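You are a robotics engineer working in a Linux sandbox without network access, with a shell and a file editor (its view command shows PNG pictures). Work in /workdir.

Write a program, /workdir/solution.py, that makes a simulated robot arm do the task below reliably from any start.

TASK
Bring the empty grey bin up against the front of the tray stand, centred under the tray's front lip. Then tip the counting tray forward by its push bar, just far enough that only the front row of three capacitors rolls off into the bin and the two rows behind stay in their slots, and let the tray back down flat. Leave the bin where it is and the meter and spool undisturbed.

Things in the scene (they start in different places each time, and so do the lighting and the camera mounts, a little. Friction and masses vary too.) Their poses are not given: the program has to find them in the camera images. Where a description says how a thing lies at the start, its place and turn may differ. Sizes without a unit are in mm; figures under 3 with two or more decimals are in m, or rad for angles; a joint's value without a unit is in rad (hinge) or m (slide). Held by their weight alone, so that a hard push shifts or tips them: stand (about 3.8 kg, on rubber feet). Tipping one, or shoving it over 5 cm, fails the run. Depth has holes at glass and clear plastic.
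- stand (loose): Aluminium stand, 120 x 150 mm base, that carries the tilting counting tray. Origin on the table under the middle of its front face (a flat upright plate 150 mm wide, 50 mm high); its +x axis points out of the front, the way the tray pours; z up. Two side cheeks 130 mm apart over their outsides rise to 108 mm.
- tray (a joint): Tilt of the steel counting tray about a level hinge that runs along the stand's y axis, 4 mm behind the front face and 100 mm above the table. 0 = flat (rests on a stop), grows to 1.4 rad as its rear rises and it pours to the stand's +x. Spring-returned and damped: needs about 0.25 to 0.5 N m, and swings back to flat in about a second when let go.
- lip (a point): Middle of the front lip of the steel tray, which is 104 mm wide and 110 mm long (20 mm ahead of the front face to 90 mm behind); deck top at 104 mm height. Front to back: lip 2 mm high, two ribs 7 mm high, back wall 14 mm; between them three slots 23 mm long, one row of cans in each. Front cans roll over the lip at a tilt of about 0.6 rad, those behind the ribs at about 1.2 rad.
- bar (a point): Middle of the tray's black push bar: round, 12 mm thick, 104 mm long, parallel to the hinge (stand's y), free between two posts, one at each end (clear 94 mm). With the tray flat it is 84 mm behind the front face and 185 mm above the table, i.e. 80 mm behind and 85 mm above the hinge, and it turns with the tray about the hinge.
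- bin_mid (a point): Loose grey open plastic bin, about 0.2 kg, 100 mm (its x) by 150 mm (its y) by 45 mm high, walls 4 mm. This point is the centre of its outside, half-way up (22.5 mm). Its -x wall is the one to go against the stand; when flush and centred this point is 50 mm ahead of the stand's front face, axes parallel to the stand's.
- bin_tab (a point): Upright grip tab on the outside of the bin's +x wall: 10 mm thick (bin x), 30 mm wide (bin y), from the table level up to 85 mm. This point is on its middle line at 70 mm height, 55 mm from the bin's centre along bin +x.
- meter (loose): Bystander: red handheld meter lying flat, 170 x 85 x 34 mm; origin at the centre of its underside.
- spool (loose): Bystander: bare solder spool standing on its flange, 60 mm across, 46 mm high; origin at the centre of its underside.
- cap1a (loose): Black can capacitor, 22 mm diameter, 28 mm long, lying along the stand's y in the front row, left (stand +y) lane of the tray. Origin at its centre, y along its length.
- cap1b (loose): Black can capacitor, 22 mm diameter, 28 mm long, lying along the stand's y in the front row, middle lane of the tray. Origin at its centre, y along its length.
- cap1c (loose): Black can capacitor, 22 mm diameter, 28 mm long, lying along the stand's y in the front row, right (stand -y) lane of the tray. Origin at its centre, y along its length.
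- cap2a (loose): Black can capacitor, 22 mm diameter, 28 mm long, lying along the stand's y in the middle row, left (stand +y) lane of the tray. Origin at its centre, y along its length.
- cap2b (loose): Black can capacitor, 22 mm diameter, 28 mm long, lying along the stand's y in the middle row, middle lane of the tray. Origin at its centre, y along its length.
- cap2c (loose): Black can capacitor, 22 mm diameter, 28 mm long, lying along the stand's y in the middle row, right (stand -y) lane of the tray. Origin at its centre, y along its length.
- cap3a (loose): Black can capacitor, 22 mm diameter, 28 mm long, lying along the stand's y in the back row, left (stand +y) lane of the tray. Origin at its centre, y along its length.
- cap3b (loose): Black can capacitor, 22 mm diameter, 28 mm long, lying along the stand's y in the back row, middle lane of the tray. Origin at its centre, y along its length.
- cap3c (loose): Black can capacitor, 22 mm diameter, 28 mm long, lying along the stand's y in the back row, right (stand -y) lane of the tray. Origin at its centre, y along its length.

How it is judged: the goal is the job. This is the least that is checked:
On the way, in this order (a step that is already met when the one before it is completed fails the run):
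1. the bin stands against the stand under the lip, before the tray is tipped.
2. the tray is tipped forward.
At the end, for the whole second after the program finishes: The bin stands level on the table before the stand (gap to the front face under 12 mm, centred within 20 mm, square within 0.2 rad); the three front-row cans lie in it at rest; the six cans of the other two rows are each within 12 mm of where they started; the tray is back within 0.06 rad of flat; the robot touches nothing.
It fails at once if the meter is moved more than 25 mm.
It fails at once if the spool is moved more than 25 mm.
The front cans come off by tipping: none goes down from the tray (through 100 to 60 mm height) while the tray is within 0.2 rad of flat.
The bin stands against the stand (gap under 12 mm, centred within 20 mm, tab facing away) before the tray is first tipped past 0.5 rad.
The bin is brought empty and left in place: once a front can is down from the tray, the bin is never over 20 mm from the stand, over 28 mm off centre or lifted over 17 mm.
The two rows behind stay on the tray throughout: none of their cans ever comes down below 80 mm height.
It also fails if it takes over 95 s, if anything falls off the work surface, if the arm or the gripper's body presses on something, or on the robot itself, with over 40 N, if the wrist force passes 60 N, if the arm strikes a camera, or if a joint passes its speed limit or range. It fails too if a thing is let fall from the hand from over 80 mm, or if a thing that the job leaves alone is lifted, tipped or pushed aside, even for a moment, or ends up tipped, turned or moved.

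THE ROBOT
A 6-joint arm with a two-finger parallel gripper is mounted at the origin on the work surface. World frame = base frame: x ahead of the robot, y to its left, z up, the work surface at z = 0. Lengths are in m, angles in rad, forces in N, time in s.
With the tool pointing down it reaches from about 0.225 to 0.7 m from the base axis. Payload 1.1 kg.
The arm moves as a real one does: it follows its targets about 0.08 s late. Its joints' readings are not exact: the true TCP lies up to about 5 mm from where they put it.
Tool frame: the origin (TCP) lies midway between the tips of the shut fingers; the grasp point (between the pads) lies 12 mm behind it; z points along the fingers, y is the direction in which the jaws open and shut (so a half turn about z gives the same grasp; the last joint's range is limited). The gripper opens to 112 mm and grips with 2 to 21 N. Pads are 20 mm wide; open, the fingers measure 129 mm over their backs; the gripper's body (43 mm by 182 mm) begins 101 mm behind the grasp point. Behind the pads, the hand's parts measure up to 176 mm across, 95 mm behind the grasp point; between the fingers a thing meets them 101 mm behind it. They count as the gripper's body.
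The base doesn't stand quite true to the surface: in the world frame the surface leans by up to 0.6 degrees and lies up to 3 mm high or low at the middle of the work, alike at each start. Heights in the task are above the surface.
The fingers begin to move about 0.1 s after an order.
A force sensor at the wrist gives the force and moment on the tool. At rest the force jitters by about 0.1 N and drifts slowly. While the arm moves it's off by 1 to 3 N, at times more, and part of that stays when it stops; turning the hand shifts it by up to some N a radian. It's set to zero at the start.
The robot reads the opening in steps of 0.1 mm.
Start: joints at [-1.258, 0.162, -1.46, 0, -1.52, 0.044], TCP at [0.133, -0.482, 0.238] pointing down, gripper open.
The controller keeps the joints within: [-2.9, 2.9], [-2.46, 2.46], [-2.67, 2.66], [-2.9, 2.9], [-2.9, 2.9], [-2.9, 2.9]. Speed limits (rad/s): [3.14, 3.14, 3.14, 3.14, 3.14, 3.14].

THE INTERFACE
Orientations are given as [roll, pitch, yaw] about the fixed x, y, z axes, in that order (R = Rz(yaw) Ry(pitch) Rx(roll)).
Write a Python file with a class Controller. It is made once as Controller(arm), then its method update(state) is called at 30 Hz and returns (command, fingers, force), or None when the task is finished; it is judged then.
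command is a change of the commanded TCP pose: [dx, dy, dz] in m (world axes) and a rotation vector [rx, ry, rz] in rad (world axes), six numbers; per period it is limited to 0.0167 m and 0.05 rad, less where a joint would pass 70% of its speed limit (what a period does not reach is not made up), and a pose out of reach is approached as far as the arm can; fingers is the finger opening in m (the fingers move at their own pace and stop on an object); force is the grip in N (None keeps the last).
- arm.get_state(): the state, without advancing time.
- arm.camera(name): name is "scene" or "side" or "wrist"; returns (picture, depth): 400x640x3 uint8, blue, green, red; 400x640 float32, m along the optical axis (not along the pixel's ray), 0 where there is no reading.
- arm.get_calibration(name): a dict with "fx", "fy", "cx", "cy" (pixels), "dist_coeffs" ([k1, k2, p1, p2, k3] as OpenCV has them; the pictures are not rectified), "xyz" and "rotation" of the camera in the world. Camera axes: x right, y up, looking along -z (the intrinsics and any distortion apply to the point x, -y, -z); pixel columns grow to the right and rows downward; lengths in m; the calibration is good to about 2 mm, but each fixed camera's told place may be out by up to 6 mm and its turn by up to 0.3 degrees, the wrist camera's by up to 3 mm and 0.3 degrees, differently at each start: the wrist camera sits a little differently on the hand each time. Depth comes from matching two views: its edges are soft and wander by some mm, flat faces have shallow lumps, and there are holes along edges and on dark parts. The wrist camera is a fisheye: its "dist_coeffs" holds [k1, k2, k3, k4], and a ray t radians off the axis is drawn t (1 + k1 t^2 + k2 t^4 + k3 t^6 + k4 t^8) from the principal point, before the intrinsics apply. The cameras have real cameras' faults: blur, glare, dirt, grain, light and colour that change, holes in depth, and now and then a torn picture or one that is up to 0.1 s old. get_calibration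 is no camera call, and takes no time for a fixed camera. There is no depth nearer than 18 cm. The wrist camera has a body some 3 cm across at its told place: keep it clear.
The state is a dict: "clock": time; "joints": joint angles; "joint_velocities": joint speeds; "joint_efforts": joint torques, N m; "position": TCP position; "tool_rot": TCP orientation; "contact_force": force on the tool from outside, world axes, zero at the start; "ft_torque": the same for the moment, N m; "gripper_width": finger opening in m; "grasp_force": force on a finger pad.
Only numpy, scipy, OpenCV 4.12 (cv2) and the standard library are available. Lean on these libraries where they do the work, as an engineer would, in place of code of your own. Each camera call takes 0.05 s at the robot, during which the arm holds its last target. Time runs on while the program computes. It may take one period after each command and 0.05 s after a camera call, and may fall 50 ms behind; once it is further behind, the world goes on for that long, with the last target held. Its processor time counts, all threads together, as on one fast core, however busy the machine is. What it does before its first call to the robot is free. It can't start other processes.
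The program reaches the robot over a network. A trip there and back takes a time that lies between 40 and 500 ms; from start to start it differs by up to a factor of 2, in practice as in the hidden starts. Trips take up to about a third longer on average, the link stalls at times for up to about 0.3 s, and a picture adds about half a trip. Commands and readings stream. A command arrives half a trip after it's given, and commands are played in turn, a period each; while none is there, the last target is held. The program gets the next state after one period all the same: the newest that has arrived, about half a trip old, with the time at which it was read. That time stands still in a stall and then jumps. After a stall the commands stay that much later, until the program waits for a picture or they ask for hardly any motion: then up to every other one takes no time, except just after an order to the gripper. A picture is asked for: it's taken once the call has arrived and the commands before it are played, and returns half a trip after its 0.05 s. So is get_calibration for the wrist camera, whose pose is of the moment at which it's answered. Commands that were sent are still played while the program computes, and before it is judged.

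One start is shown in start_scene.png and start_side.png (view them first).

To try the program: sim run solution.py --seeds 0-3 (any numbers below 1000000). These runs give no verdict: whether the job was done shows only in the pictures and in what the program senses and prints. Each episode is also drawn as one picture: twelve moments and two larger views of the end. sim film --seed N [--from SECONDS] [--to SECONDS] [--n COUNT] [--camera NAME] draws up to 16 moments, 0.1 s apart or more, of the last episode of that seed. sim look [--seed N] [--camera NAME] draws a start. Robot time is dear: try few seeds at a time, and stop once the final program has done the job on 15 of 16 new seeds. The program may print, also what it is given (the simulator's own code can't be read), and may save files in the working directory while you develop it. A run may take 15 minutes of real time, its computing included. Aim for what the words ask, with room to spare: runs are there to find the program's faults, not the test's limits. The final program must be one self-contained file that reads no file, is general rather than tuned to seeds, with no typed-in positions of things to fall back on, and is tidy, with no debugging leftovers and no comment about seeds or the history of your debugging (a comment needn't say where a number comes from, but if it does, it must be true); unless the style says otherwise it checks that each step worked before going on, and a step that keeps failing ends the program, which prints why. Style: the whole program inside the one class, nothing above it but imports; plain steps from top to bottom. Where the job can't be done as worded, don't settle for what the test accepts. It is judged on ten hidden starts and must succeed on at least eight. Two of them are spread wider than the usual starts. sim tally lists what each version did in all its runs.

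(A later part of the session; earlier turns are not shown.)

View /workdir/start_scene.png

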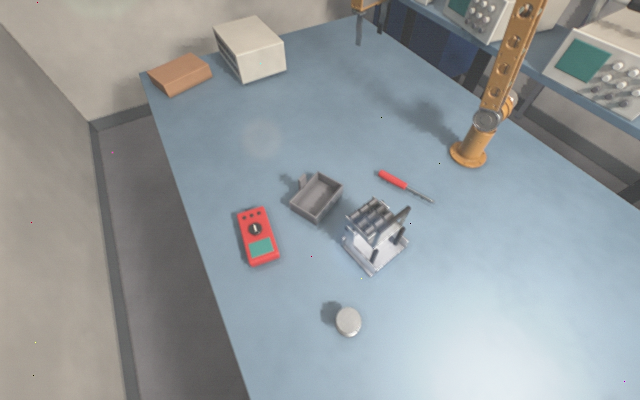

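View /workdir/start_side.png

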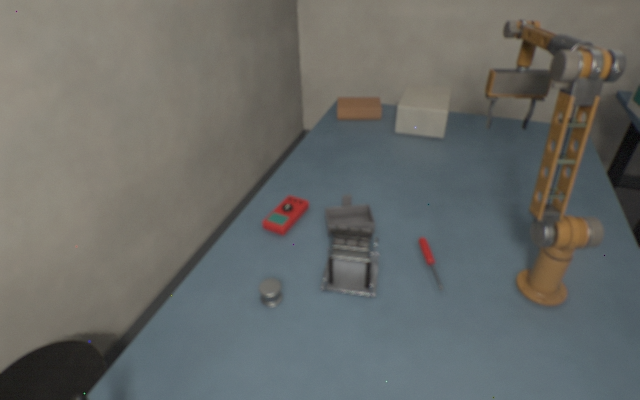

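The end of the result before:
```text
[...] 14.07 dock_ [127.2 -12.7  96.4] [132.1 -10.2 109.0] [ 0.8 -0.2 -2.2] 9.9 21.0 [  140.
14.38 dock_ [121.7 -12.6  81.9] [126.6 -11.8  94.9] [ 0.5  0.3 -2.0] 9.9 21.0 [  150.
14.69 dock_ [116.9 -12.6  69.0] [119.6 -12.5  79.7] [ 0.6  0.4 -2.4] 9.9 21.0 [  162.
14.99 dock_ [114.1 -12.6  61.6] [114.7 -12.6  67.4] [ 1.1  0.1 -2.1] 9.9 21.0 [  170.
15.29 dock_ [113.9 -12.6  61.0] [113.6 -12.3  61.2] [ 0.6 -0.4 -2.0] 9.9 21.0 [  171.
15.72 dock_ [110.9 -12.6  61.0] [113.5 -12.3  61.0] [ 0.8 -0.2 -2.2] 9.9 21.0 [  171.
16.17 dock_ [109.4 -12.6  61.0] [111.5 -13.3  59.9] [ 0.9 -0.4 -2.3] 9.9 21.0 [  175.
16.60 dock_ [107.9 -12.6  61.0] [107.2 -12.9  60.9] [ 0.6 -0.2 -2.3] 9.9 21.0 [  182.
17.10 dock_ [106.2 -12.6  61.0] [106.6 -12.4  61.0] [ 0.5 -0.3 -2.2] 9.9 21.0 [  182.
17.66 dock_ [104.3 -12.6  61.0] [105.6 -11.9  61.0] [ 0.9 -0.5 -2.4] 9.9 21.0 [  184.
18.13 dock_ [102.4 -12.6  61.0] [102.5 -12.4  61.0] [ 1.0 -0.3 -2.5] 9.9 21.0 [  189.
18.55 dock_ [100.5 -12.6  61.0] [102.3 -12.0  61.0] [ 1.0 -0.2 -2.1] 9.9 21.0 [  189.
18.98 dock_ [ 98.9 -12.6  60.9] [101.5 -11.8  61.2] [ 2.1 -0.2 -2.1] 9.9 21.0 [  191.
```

```bash
cd /workdir; sim run solution.py --seeds 200-207 | tee b1.txt | grep -v drawn
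```

```text
seed 200: ran (38.72 s, 1.74 s of it while the program computed)
  peaks (forces smoothed over 0.04 s; joint_speed as a share of its limit): {'wrist_N': 6.76, 'joint_speed': 0.53}
  printed:
    Bin: gap 1.2 mm, 1.0 mm off centre, skew 0.003 rad
    Tray tipped to 0.62 rad; front row gone
    Bin: gap 0.2 mm, 0.2 mm off centre, skew 0.001 rad
    Done: the front row is in the bin and the tray is flat.
seed 201: ran (36.87 s, 1.62 s of it while the program computed)
  peaks (forces smoothed over 0.04 s; joint_speed as a share of its limit): {'wrist_N': 7.16, 'joint_speed': 0.53}
  printed:
    Bin: gap 1.0 mm, 1.2 mm off centre, skew -0.003 rad
    Tray tipped to 0.60 rad; front row gone
    Bin: gap 0.3 mm, 0.6 mm off centre, skew -0.007 rad
    Done: the front row is in the bin and the tray is flat.
seed 202: ran (41.97 s, 1.57 s of it while the program computed)
  peaks (forces smoothed over 0.04 s; joint_speed as a share of its limit): {'wrist_N': 6.16, 'joint_speed': 0.48}
  printed:
    Bin: gap 1.3 mm, -0.4 mm off centre, skew -0.005 rad
    Tray tipped to 0.68 rad; front row gone
    Bin: gap 1.1 mm, -0.4 mm off centre, skew -0.002 rad
    Done: the front row is in the bin and the tray is flat.
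seed 203: ran (37.34 s, 2.08 s of it while the program computed)
  peaks (forces smoothed over 0.04 s; joint_speed as a share of its limit): {'wrist_N': 7.12, 'joint_speed': 0.5}
  printed:
    Bin: gap 1.7 mm, 1.0 mm off centre, skew -0.005 rad
    Tray tipped to 0.62 rad; front row gone
    Bin: gap 1.1 mm, 0.7 mm off centre, skew -0.005 rad
    Done: the front row is in the bin and the tray is flat.
seed 204: ran (39.64 s, 1.88 s of it while the program computed)
  peaks (forces smoothed over 0.04 s; joint_speed as a share of its limit): {'wrist_N': 7.19, 'joint_speed': 0.5}
  printed:
    Bin: gap 1.4 mm, 0.3 mm off centre, skew -0.004 rad
    Tray tipped to 0.69 rad; front row gone
    Bin: gap 0.6 mm, 0.3 mm off centre, skew -0.005 rad
    Done: the front row is in the bin and the tray is flat.
seed 205: ran (39.4 s, 2.41 s of it while the program computed)
  peaks (forces smoothed over 0.04 s; joint_speed as a share of its limit): {'wrist_N': 7.3, 'joint_speed': 0.52}
  printed:
    Bin: gap 1.3 mm, 0.8 mm off centre, skew -0.003 rad
    Tray tipped to 0.64 rad; front row gone
    Bin: gap 0.1 mm, 0.9 mm off centre, skew -0.006 rad
    Done: the front row is in the bin and the tray is flat.
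seed 206: ran (37.52 s, 1.68 s of it while the program computed)
  peaks (forces smoothed over 0.04 s; joint_speed as a share of its limit): {'wrist_N': 7.34, 'joint_speed': 0.52}
  printed:
    Bin: gap 1.5 mm, -0.2 mm off centre, skew -0.003 rad
    Tray tipped to 0.63 rad; front row gone
    Bin: gap 0.5 mm, -1.0 mm off centre, skew 0.004 rad
    Done: the front row is in the bin and the tray is flat.
seed 207: ran (39.02 s, 1.57 s of it while the program computed)
  peaks (forces smoothed over 0.04 s; joint_speed as a share of its limit): {'wrist_N': 6.74, 'joint_speed': 0.57}
  printed:
    Bin: gap 1.3 mm, -1.0 mm off centre, skew -0.002 rad
    Tray tipped to 0.64 rad; front row gone
    Bin: gap 1.0 mm, -0.6 mm off centre, skew -0.000 rad
    Done: the front row is in the bin and the tray is flat.
8 run
```

```bash
cd /workdir; sim run solution.py --seeds 208-215 | tee b2.txt | grep -v drawn; python3 - <<'E'
import cv2,numpy as np
F=[l.split()[-1] for f in('b1.txt','b2.txt') for l in open(f) if 'drawn' in l]
T=[];D=[]
for f in F:
    im=cv2.imread(f)
    t=cv2.resize(im[800:960,215:385],None,fx=2.6,fy=2.6,interpolation=cv2.INTER_CUBIC); t=(255*(t/255.)**0.8).astype(np.uint8)
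    cv2.putText(t,f.split('_')[-1][:-4],(5,22),0,0.7,(0,255,255),2); T.append(t)
    a=cv2.cvtColor(im[60:215,70:230],cv2.COLOR_BGR2GRAY); b=cv2.cvtColor(im[510:665,970:1130],cv2.COLOR_BGR2GRAY)
    D.append(cv2.resize(cv2.normalize(np.dstack([b,b,a]),None,0,255,cv2.NORM_MINMAX),None,fx=2.7,fy=2.7,interpolation=cv2.INTER_CUBIC))
for n,L in(('m.png',T),('m2.png',D)): cv2.imwrite(n,np.vstack([np.hstack(L[i:i+4]) for i in range(0,16,4)]))
E
sim tally
```

View /workdir/m.png

View /workdir/m2.png

```text
seed 208: ran (39.14 s, 1.45 s of it while the program computed)
  peaks (forces smoothed over 0.04 s; joint_speed as a share of its limit): {'wrist_N': 7.01, 'joint_speed': 0.53}
  printed:
    Bin: gap 1.4 mm, 0.9 mm off centre, skew 0.000 rad
    Tray tipped to 0.63 rad; front row gone
    Bin: gap 1.2 mm, 0.5 mm off centre, skew -0.002 rad
    Done: the front row is in the bin and the tray is flat.
seed 209: ran (38.34 s, 1.76 s of it while the program computed)
  peaks (forces smoothed over 0.04 s; joint_speed as a share of its limit): {'wrist_N': 7.24, 'joint_speed': 0.5}
  printed:
    Bin: gap 1.3 mm, 0.9 mm off centre, skew 0.001 rad
    Tray tipped to 0.62 rad; front row gone
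    Bin: gap 1.0 mm, 0.9 mm off centre, skew -0.006 rad
    Done: the front row is in the bin and the tray is flat.
seed 210: ran (36.9 s, 1.53 s of it while the program computed)
  peaks (forces smoothed over 0.04 s; joint_speed as a share of its limit): {'wrist_N': 6.65, 'joint_speed': 0.5}
  printed:
    Bin: gap 1.4 mm, -0.0 mm off centre, skew -0.009 rad
    Tray tipped to 0.67 rad; front row gone
    Bin: gap 1.2 mm, -0.4 mm off centre, skew -0.004 rad
    Done: the front row is in the bin and the tray is flat.
seed 211: ran (38.76 s, 1.58 s of it while the program computed)
  peaks (forces smoothed over 0.04 s; joint_speed as a share of its limit): {'wrist_N': 6.17, 'joint_speed': 0.49}
  printed:
    Bin: gap 1.0 mm, 0.7 mm off centre, skew -0.008 rad
    Tray tipped to 0.62 rad; front row gone
    Bin: gap 0.5 mm, 1.1 mm off centre, skew -0.007 rad
    Done: the front row is in the bin and the tray is flat.
seed 212: ran (40.08 s, 1.52 s of it while the program computed)
  peaks (forces smoothed over 0.04 s; joint_speed as a share of its limit): {'wrist_N': 8.49, 'joint_speed': 0.5}
  printed:
    Bin: gap 1.1 mm, -0.0 mm off centre, skew -0.003 rad
    Tray tipped to 0.68 rad; front row gone
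    Bin: gap 1.0 mm, -0.4 mm off centre, skew -0.002 rad
    Done: the front row is in the bin and the tray is flat.
seed 213: ran (37.45 s, 1.33 s of it while the program computed)
  peaks (forces smoothed over 0.04 s; joint_speed as a share of its limit): {'wrist_N': 7.34, 'joint_speed': 0.53}
  printed:
    Bin: gap 1.4 mm, 1.2 mm off centre, skew -0.004 rad
    Tray tipped to 0.62 rad; front row gone
    Bin: gap 0.2 mm, 1.1 mm off centre, skew -0.010 rad
    Done: the front row is in the bin and the tray is flat.
seed 214: ran (37.38 s, 1.27 s of it while the program computed)
  peaks (forces smoothed over 0.04 s; joint_speed as a share of its limit): {'wrist_N': 6.17, 'joint_speed': 0.52}
  printed:
    Bin: gap 0.8 mm, 1.0 mm off centre, skew -0.006 rad
    Tray tipped to 0.62 rad; front row gone
    Bin: gap 0.5 mm, 0.7 mm off centre, skew -0.001 rad
    Done: the front row is in the bin and the tray is flat.
seed 215: ran (36.92 s, 1.3 s of it while the program computed)
  peaks (forces smoothed over 0.04 s; joint_speed as a share of its limit): {'wrist_N': 7.38, 'joint_speed': 0.51}
  printed:
    Bin: gap 0.3 mm, -1.9 mm off centre, skew 0.001 rad
    Tray tipped to 0.62 rad; front row gone
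    Bin: gap 0.1 mm, -1.8 mm off centre, skew -0.002 rad
    Done: the front row is in the bin and the tray is flat.
8 run
version 1, probe.py: 1 runs, on seeds 1; peak wrist force 1 N, highest fall 0 mm, largest shift of a thing to be left alone 0 mm
version 2, dev.py: 1 runs, on seeds 1; peak wrist force 7 N, highest fall 66 mm, largest shift of a thing to be left alone 2 mm
version 3, dev.py: 4 runs, on seeds 2-5; peak wrist force 7 N, highest fall 70 mm, largest shift of a thing to be left alone 2 mm
version 4, dev.py: 4 runs, on seeds 23,33,36,41; peak wrist force 36 N, highest fall 62 mm, largest shift of a thing to be left alone 20 mm
version 5, dev.py: 3 runs, on seeds 25,33,37; peak wrist force 7 N, highest fall 60 mm, largest shift of a thing to be left alone 2 mm
version 6, solution.py: 8 runs, on seeds 100-107; peak wrist force 8 N, highest fall 70 mm, largest shift of a thing to be left alone 2 mm
version 7, dev.py: 1 runs, on seeds 104; peak wrist force 7 N, highest fall 56 mm, largest shift of a thing to be left alone 2 mm
version 8, dev.py: 2 runs, on seeds 33,104; peak wrist force 7 N, highest fall 48 mm, largest shift of a thing to be left alone 2 mm
version 9, solution.py as it stands: 16 runs, on seeds 200-215; peak wrist force 8 N, highest fall 70 mm, largest shift of a thing to be left alone 2 mm
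```

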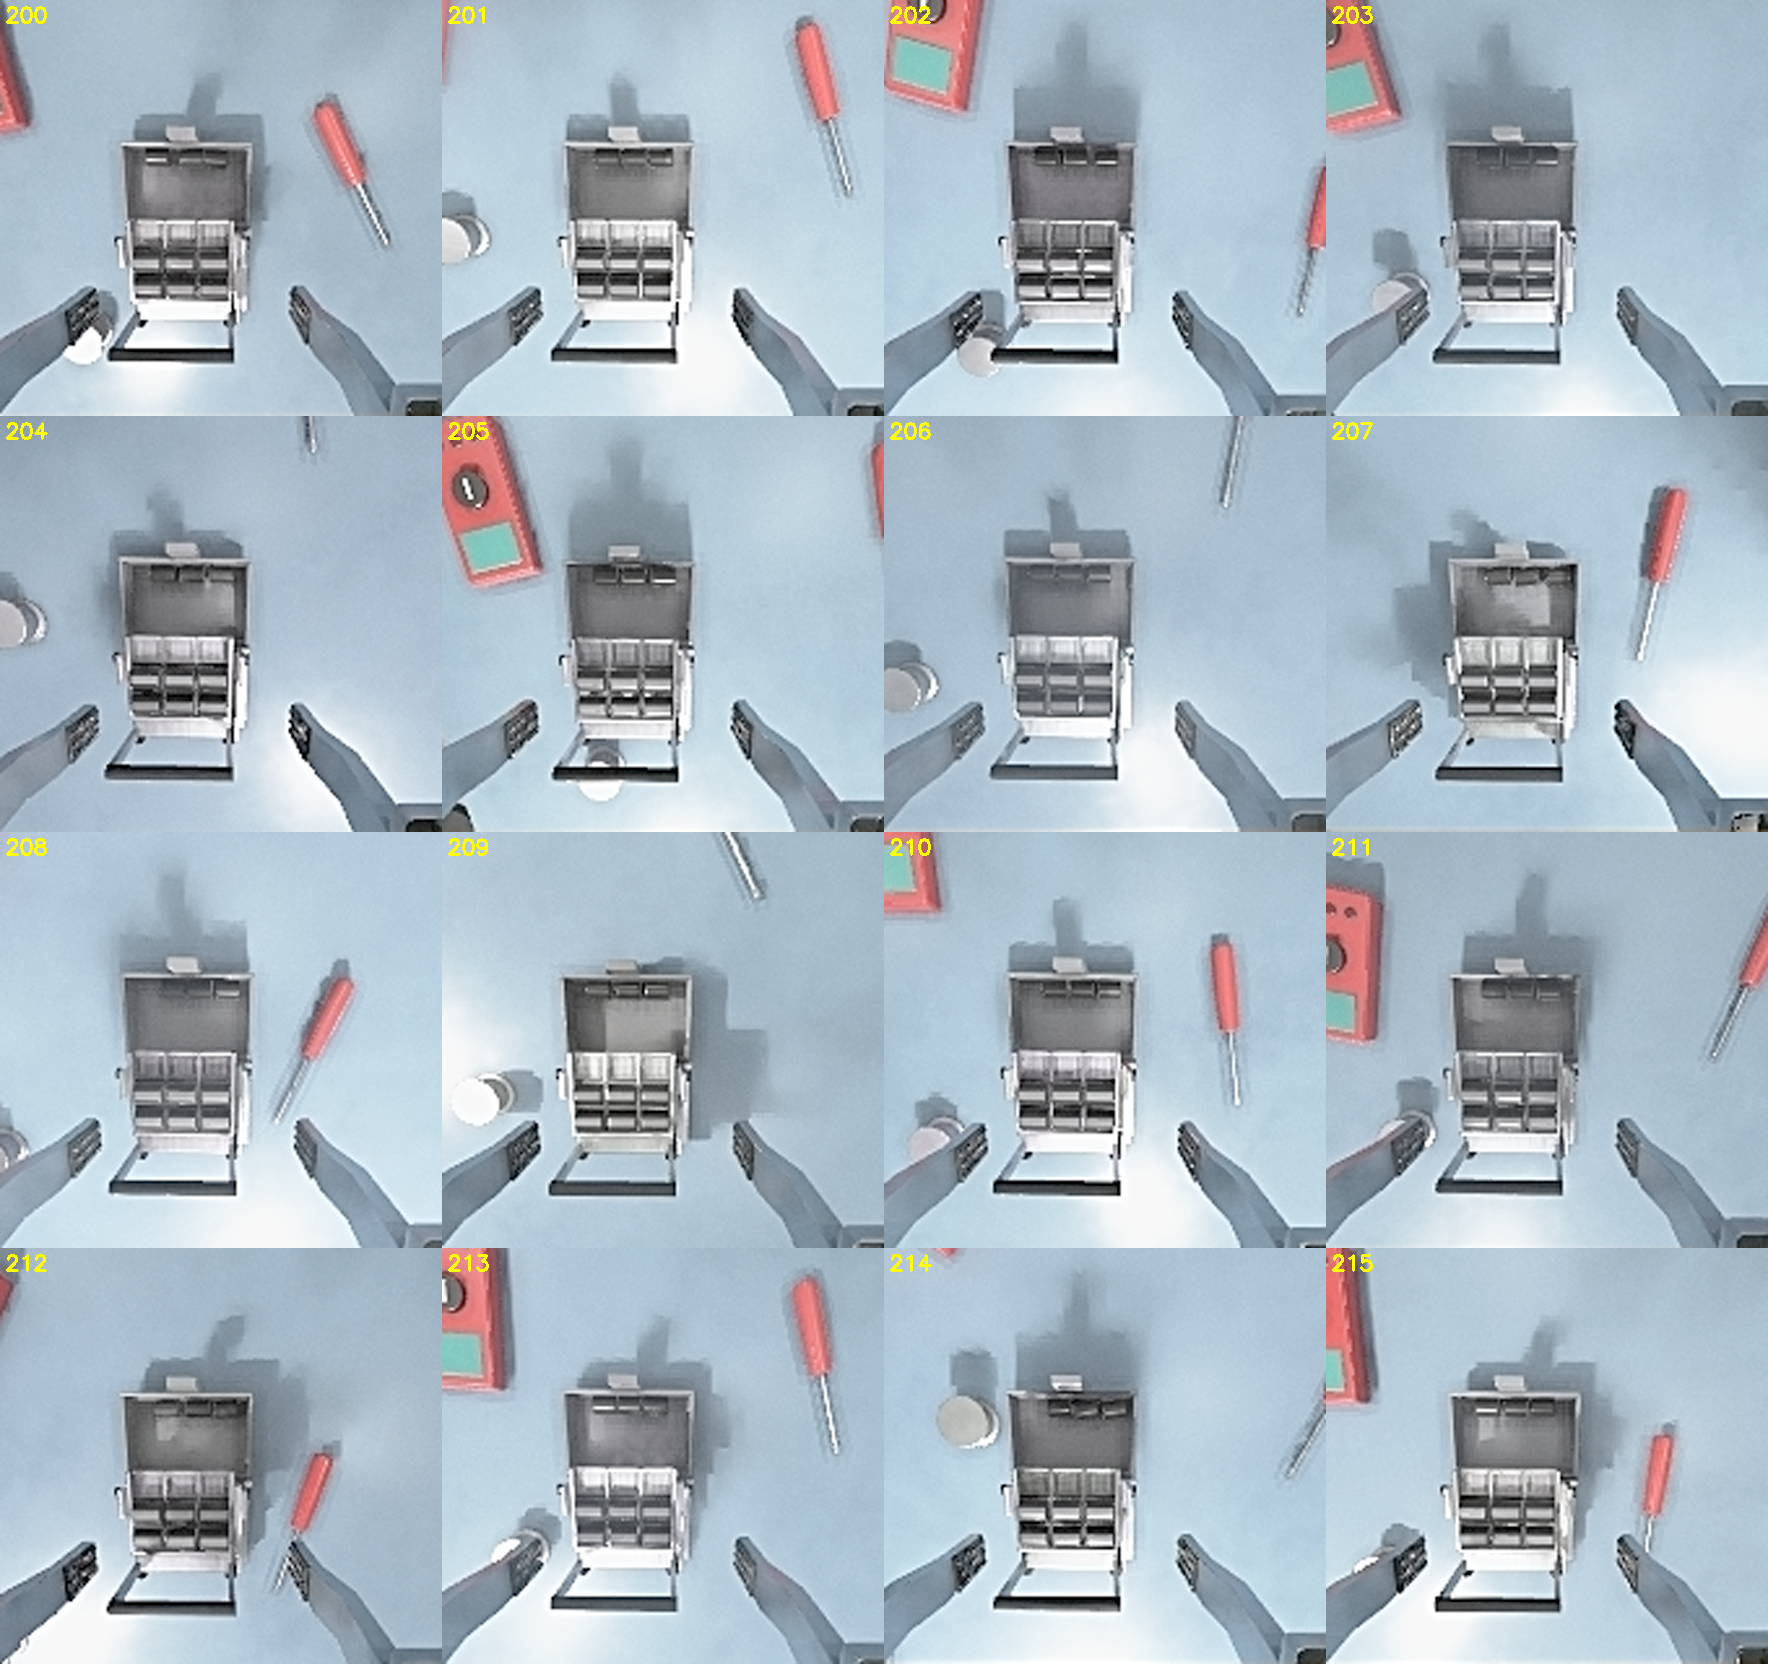

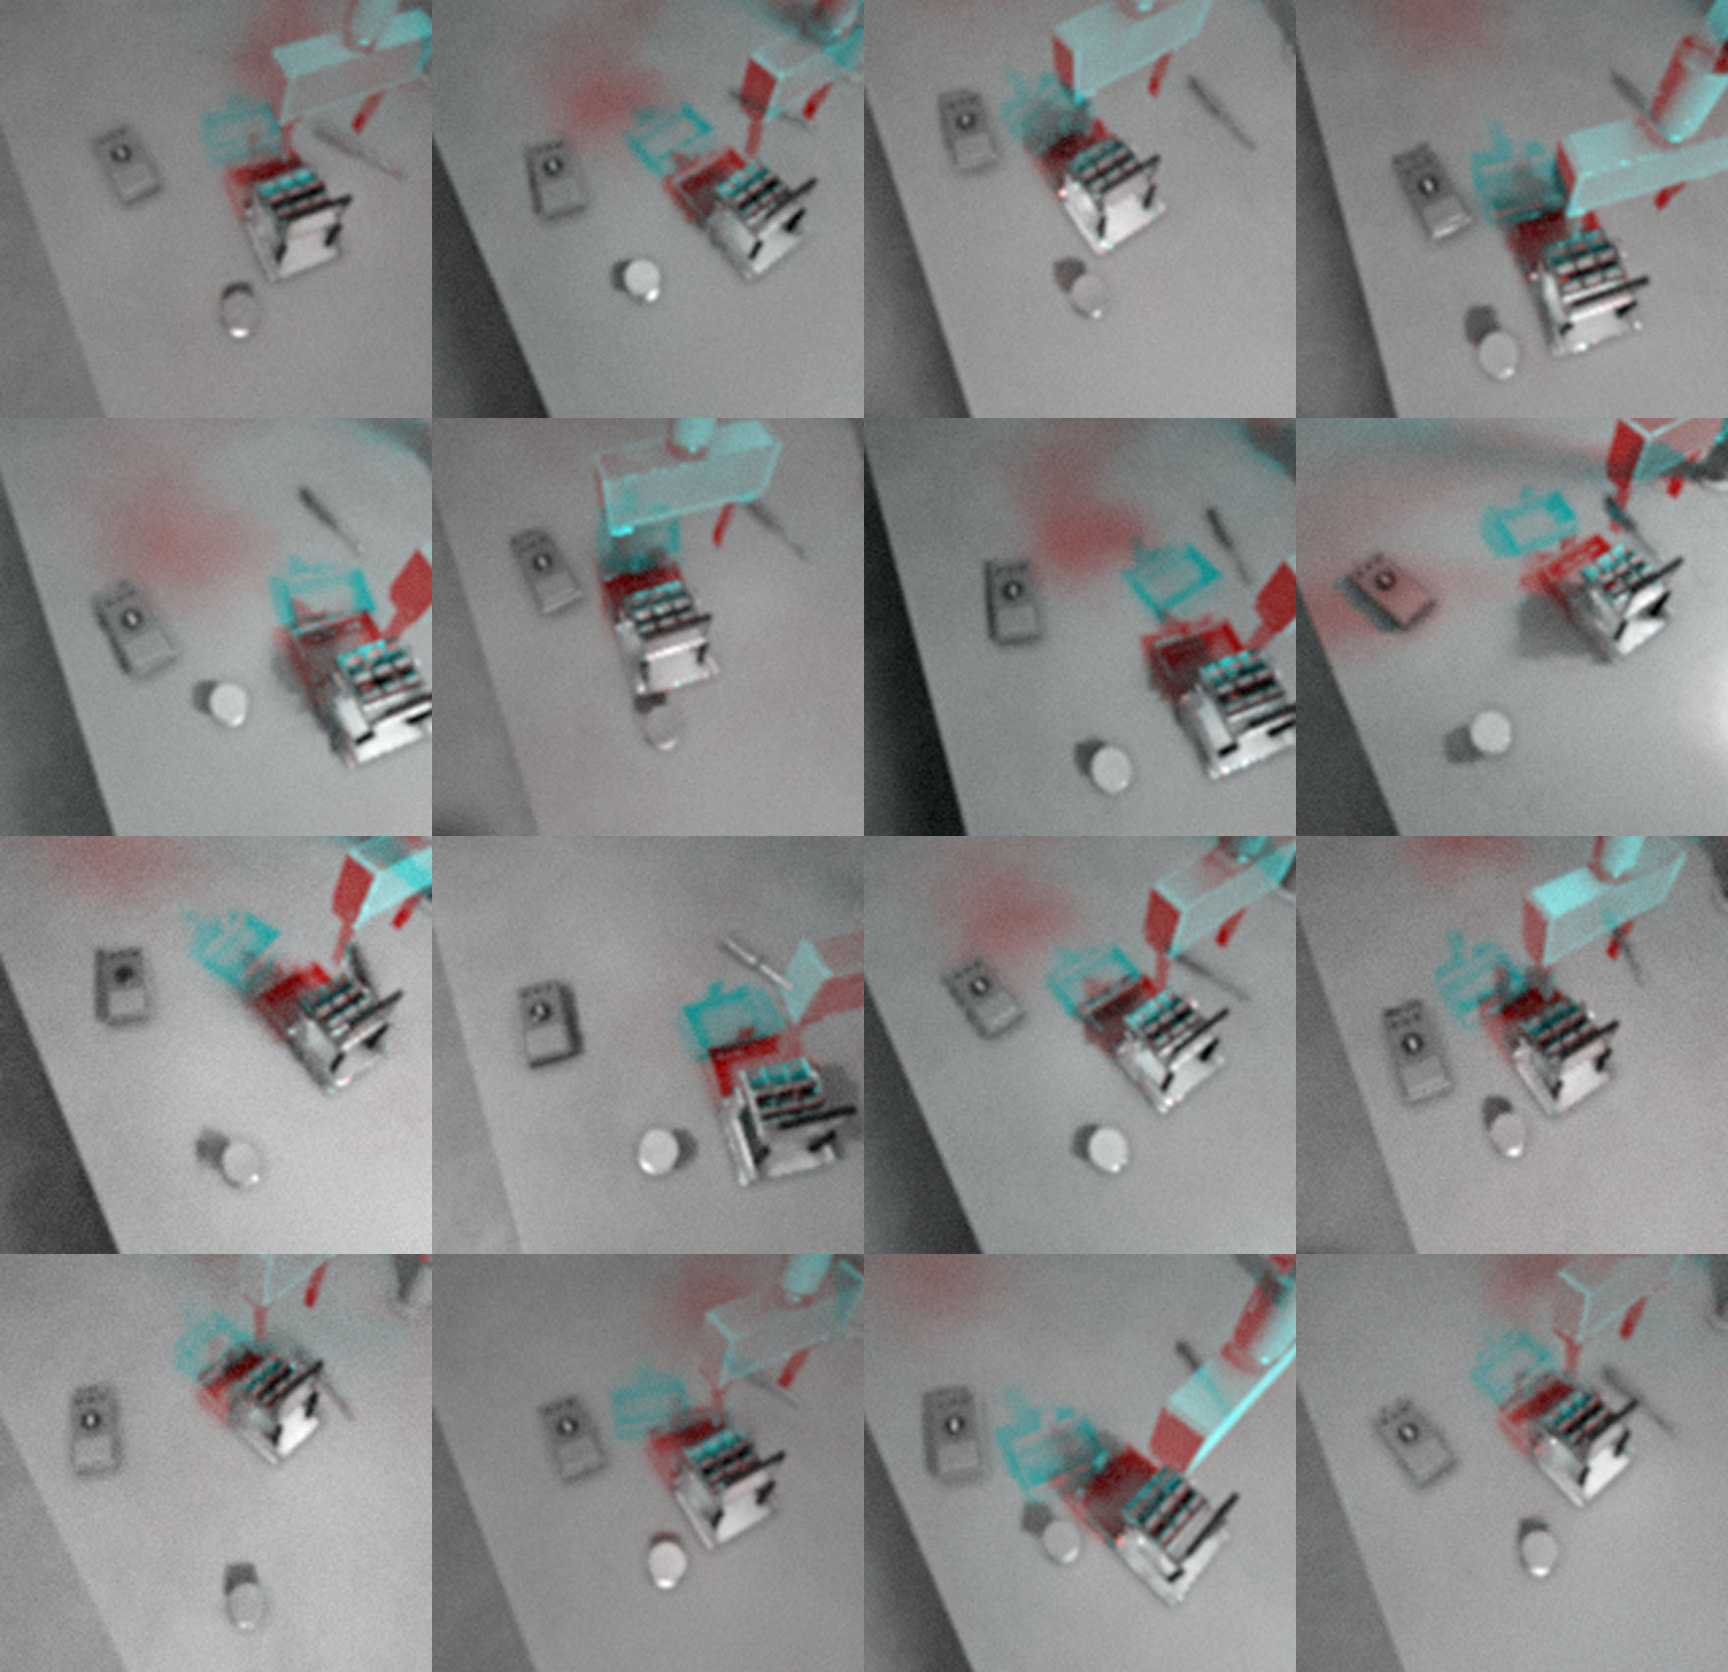

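```bash
cd /workdir; rm -rf data __pycache__ probe.py dev.py wrap.txt lib.py v.py off.py off2.py ob.py top.py tr.py fin.py aud.py kin.py m.png m2.png o.txt b1.txt b2.txt looks.txt; grep -nE "seed|pickle|open\(" solution.py; ls; sim tally | tail -1
```

```text
pics
solution.py
start_scene.png
start_side.png
version 9, solution.py as it stands: 16 runs, on seeds 200-215; peak wrist force 8 N, highest fall 70 mm, largest shift of a thing to be left alone 2 mm
```

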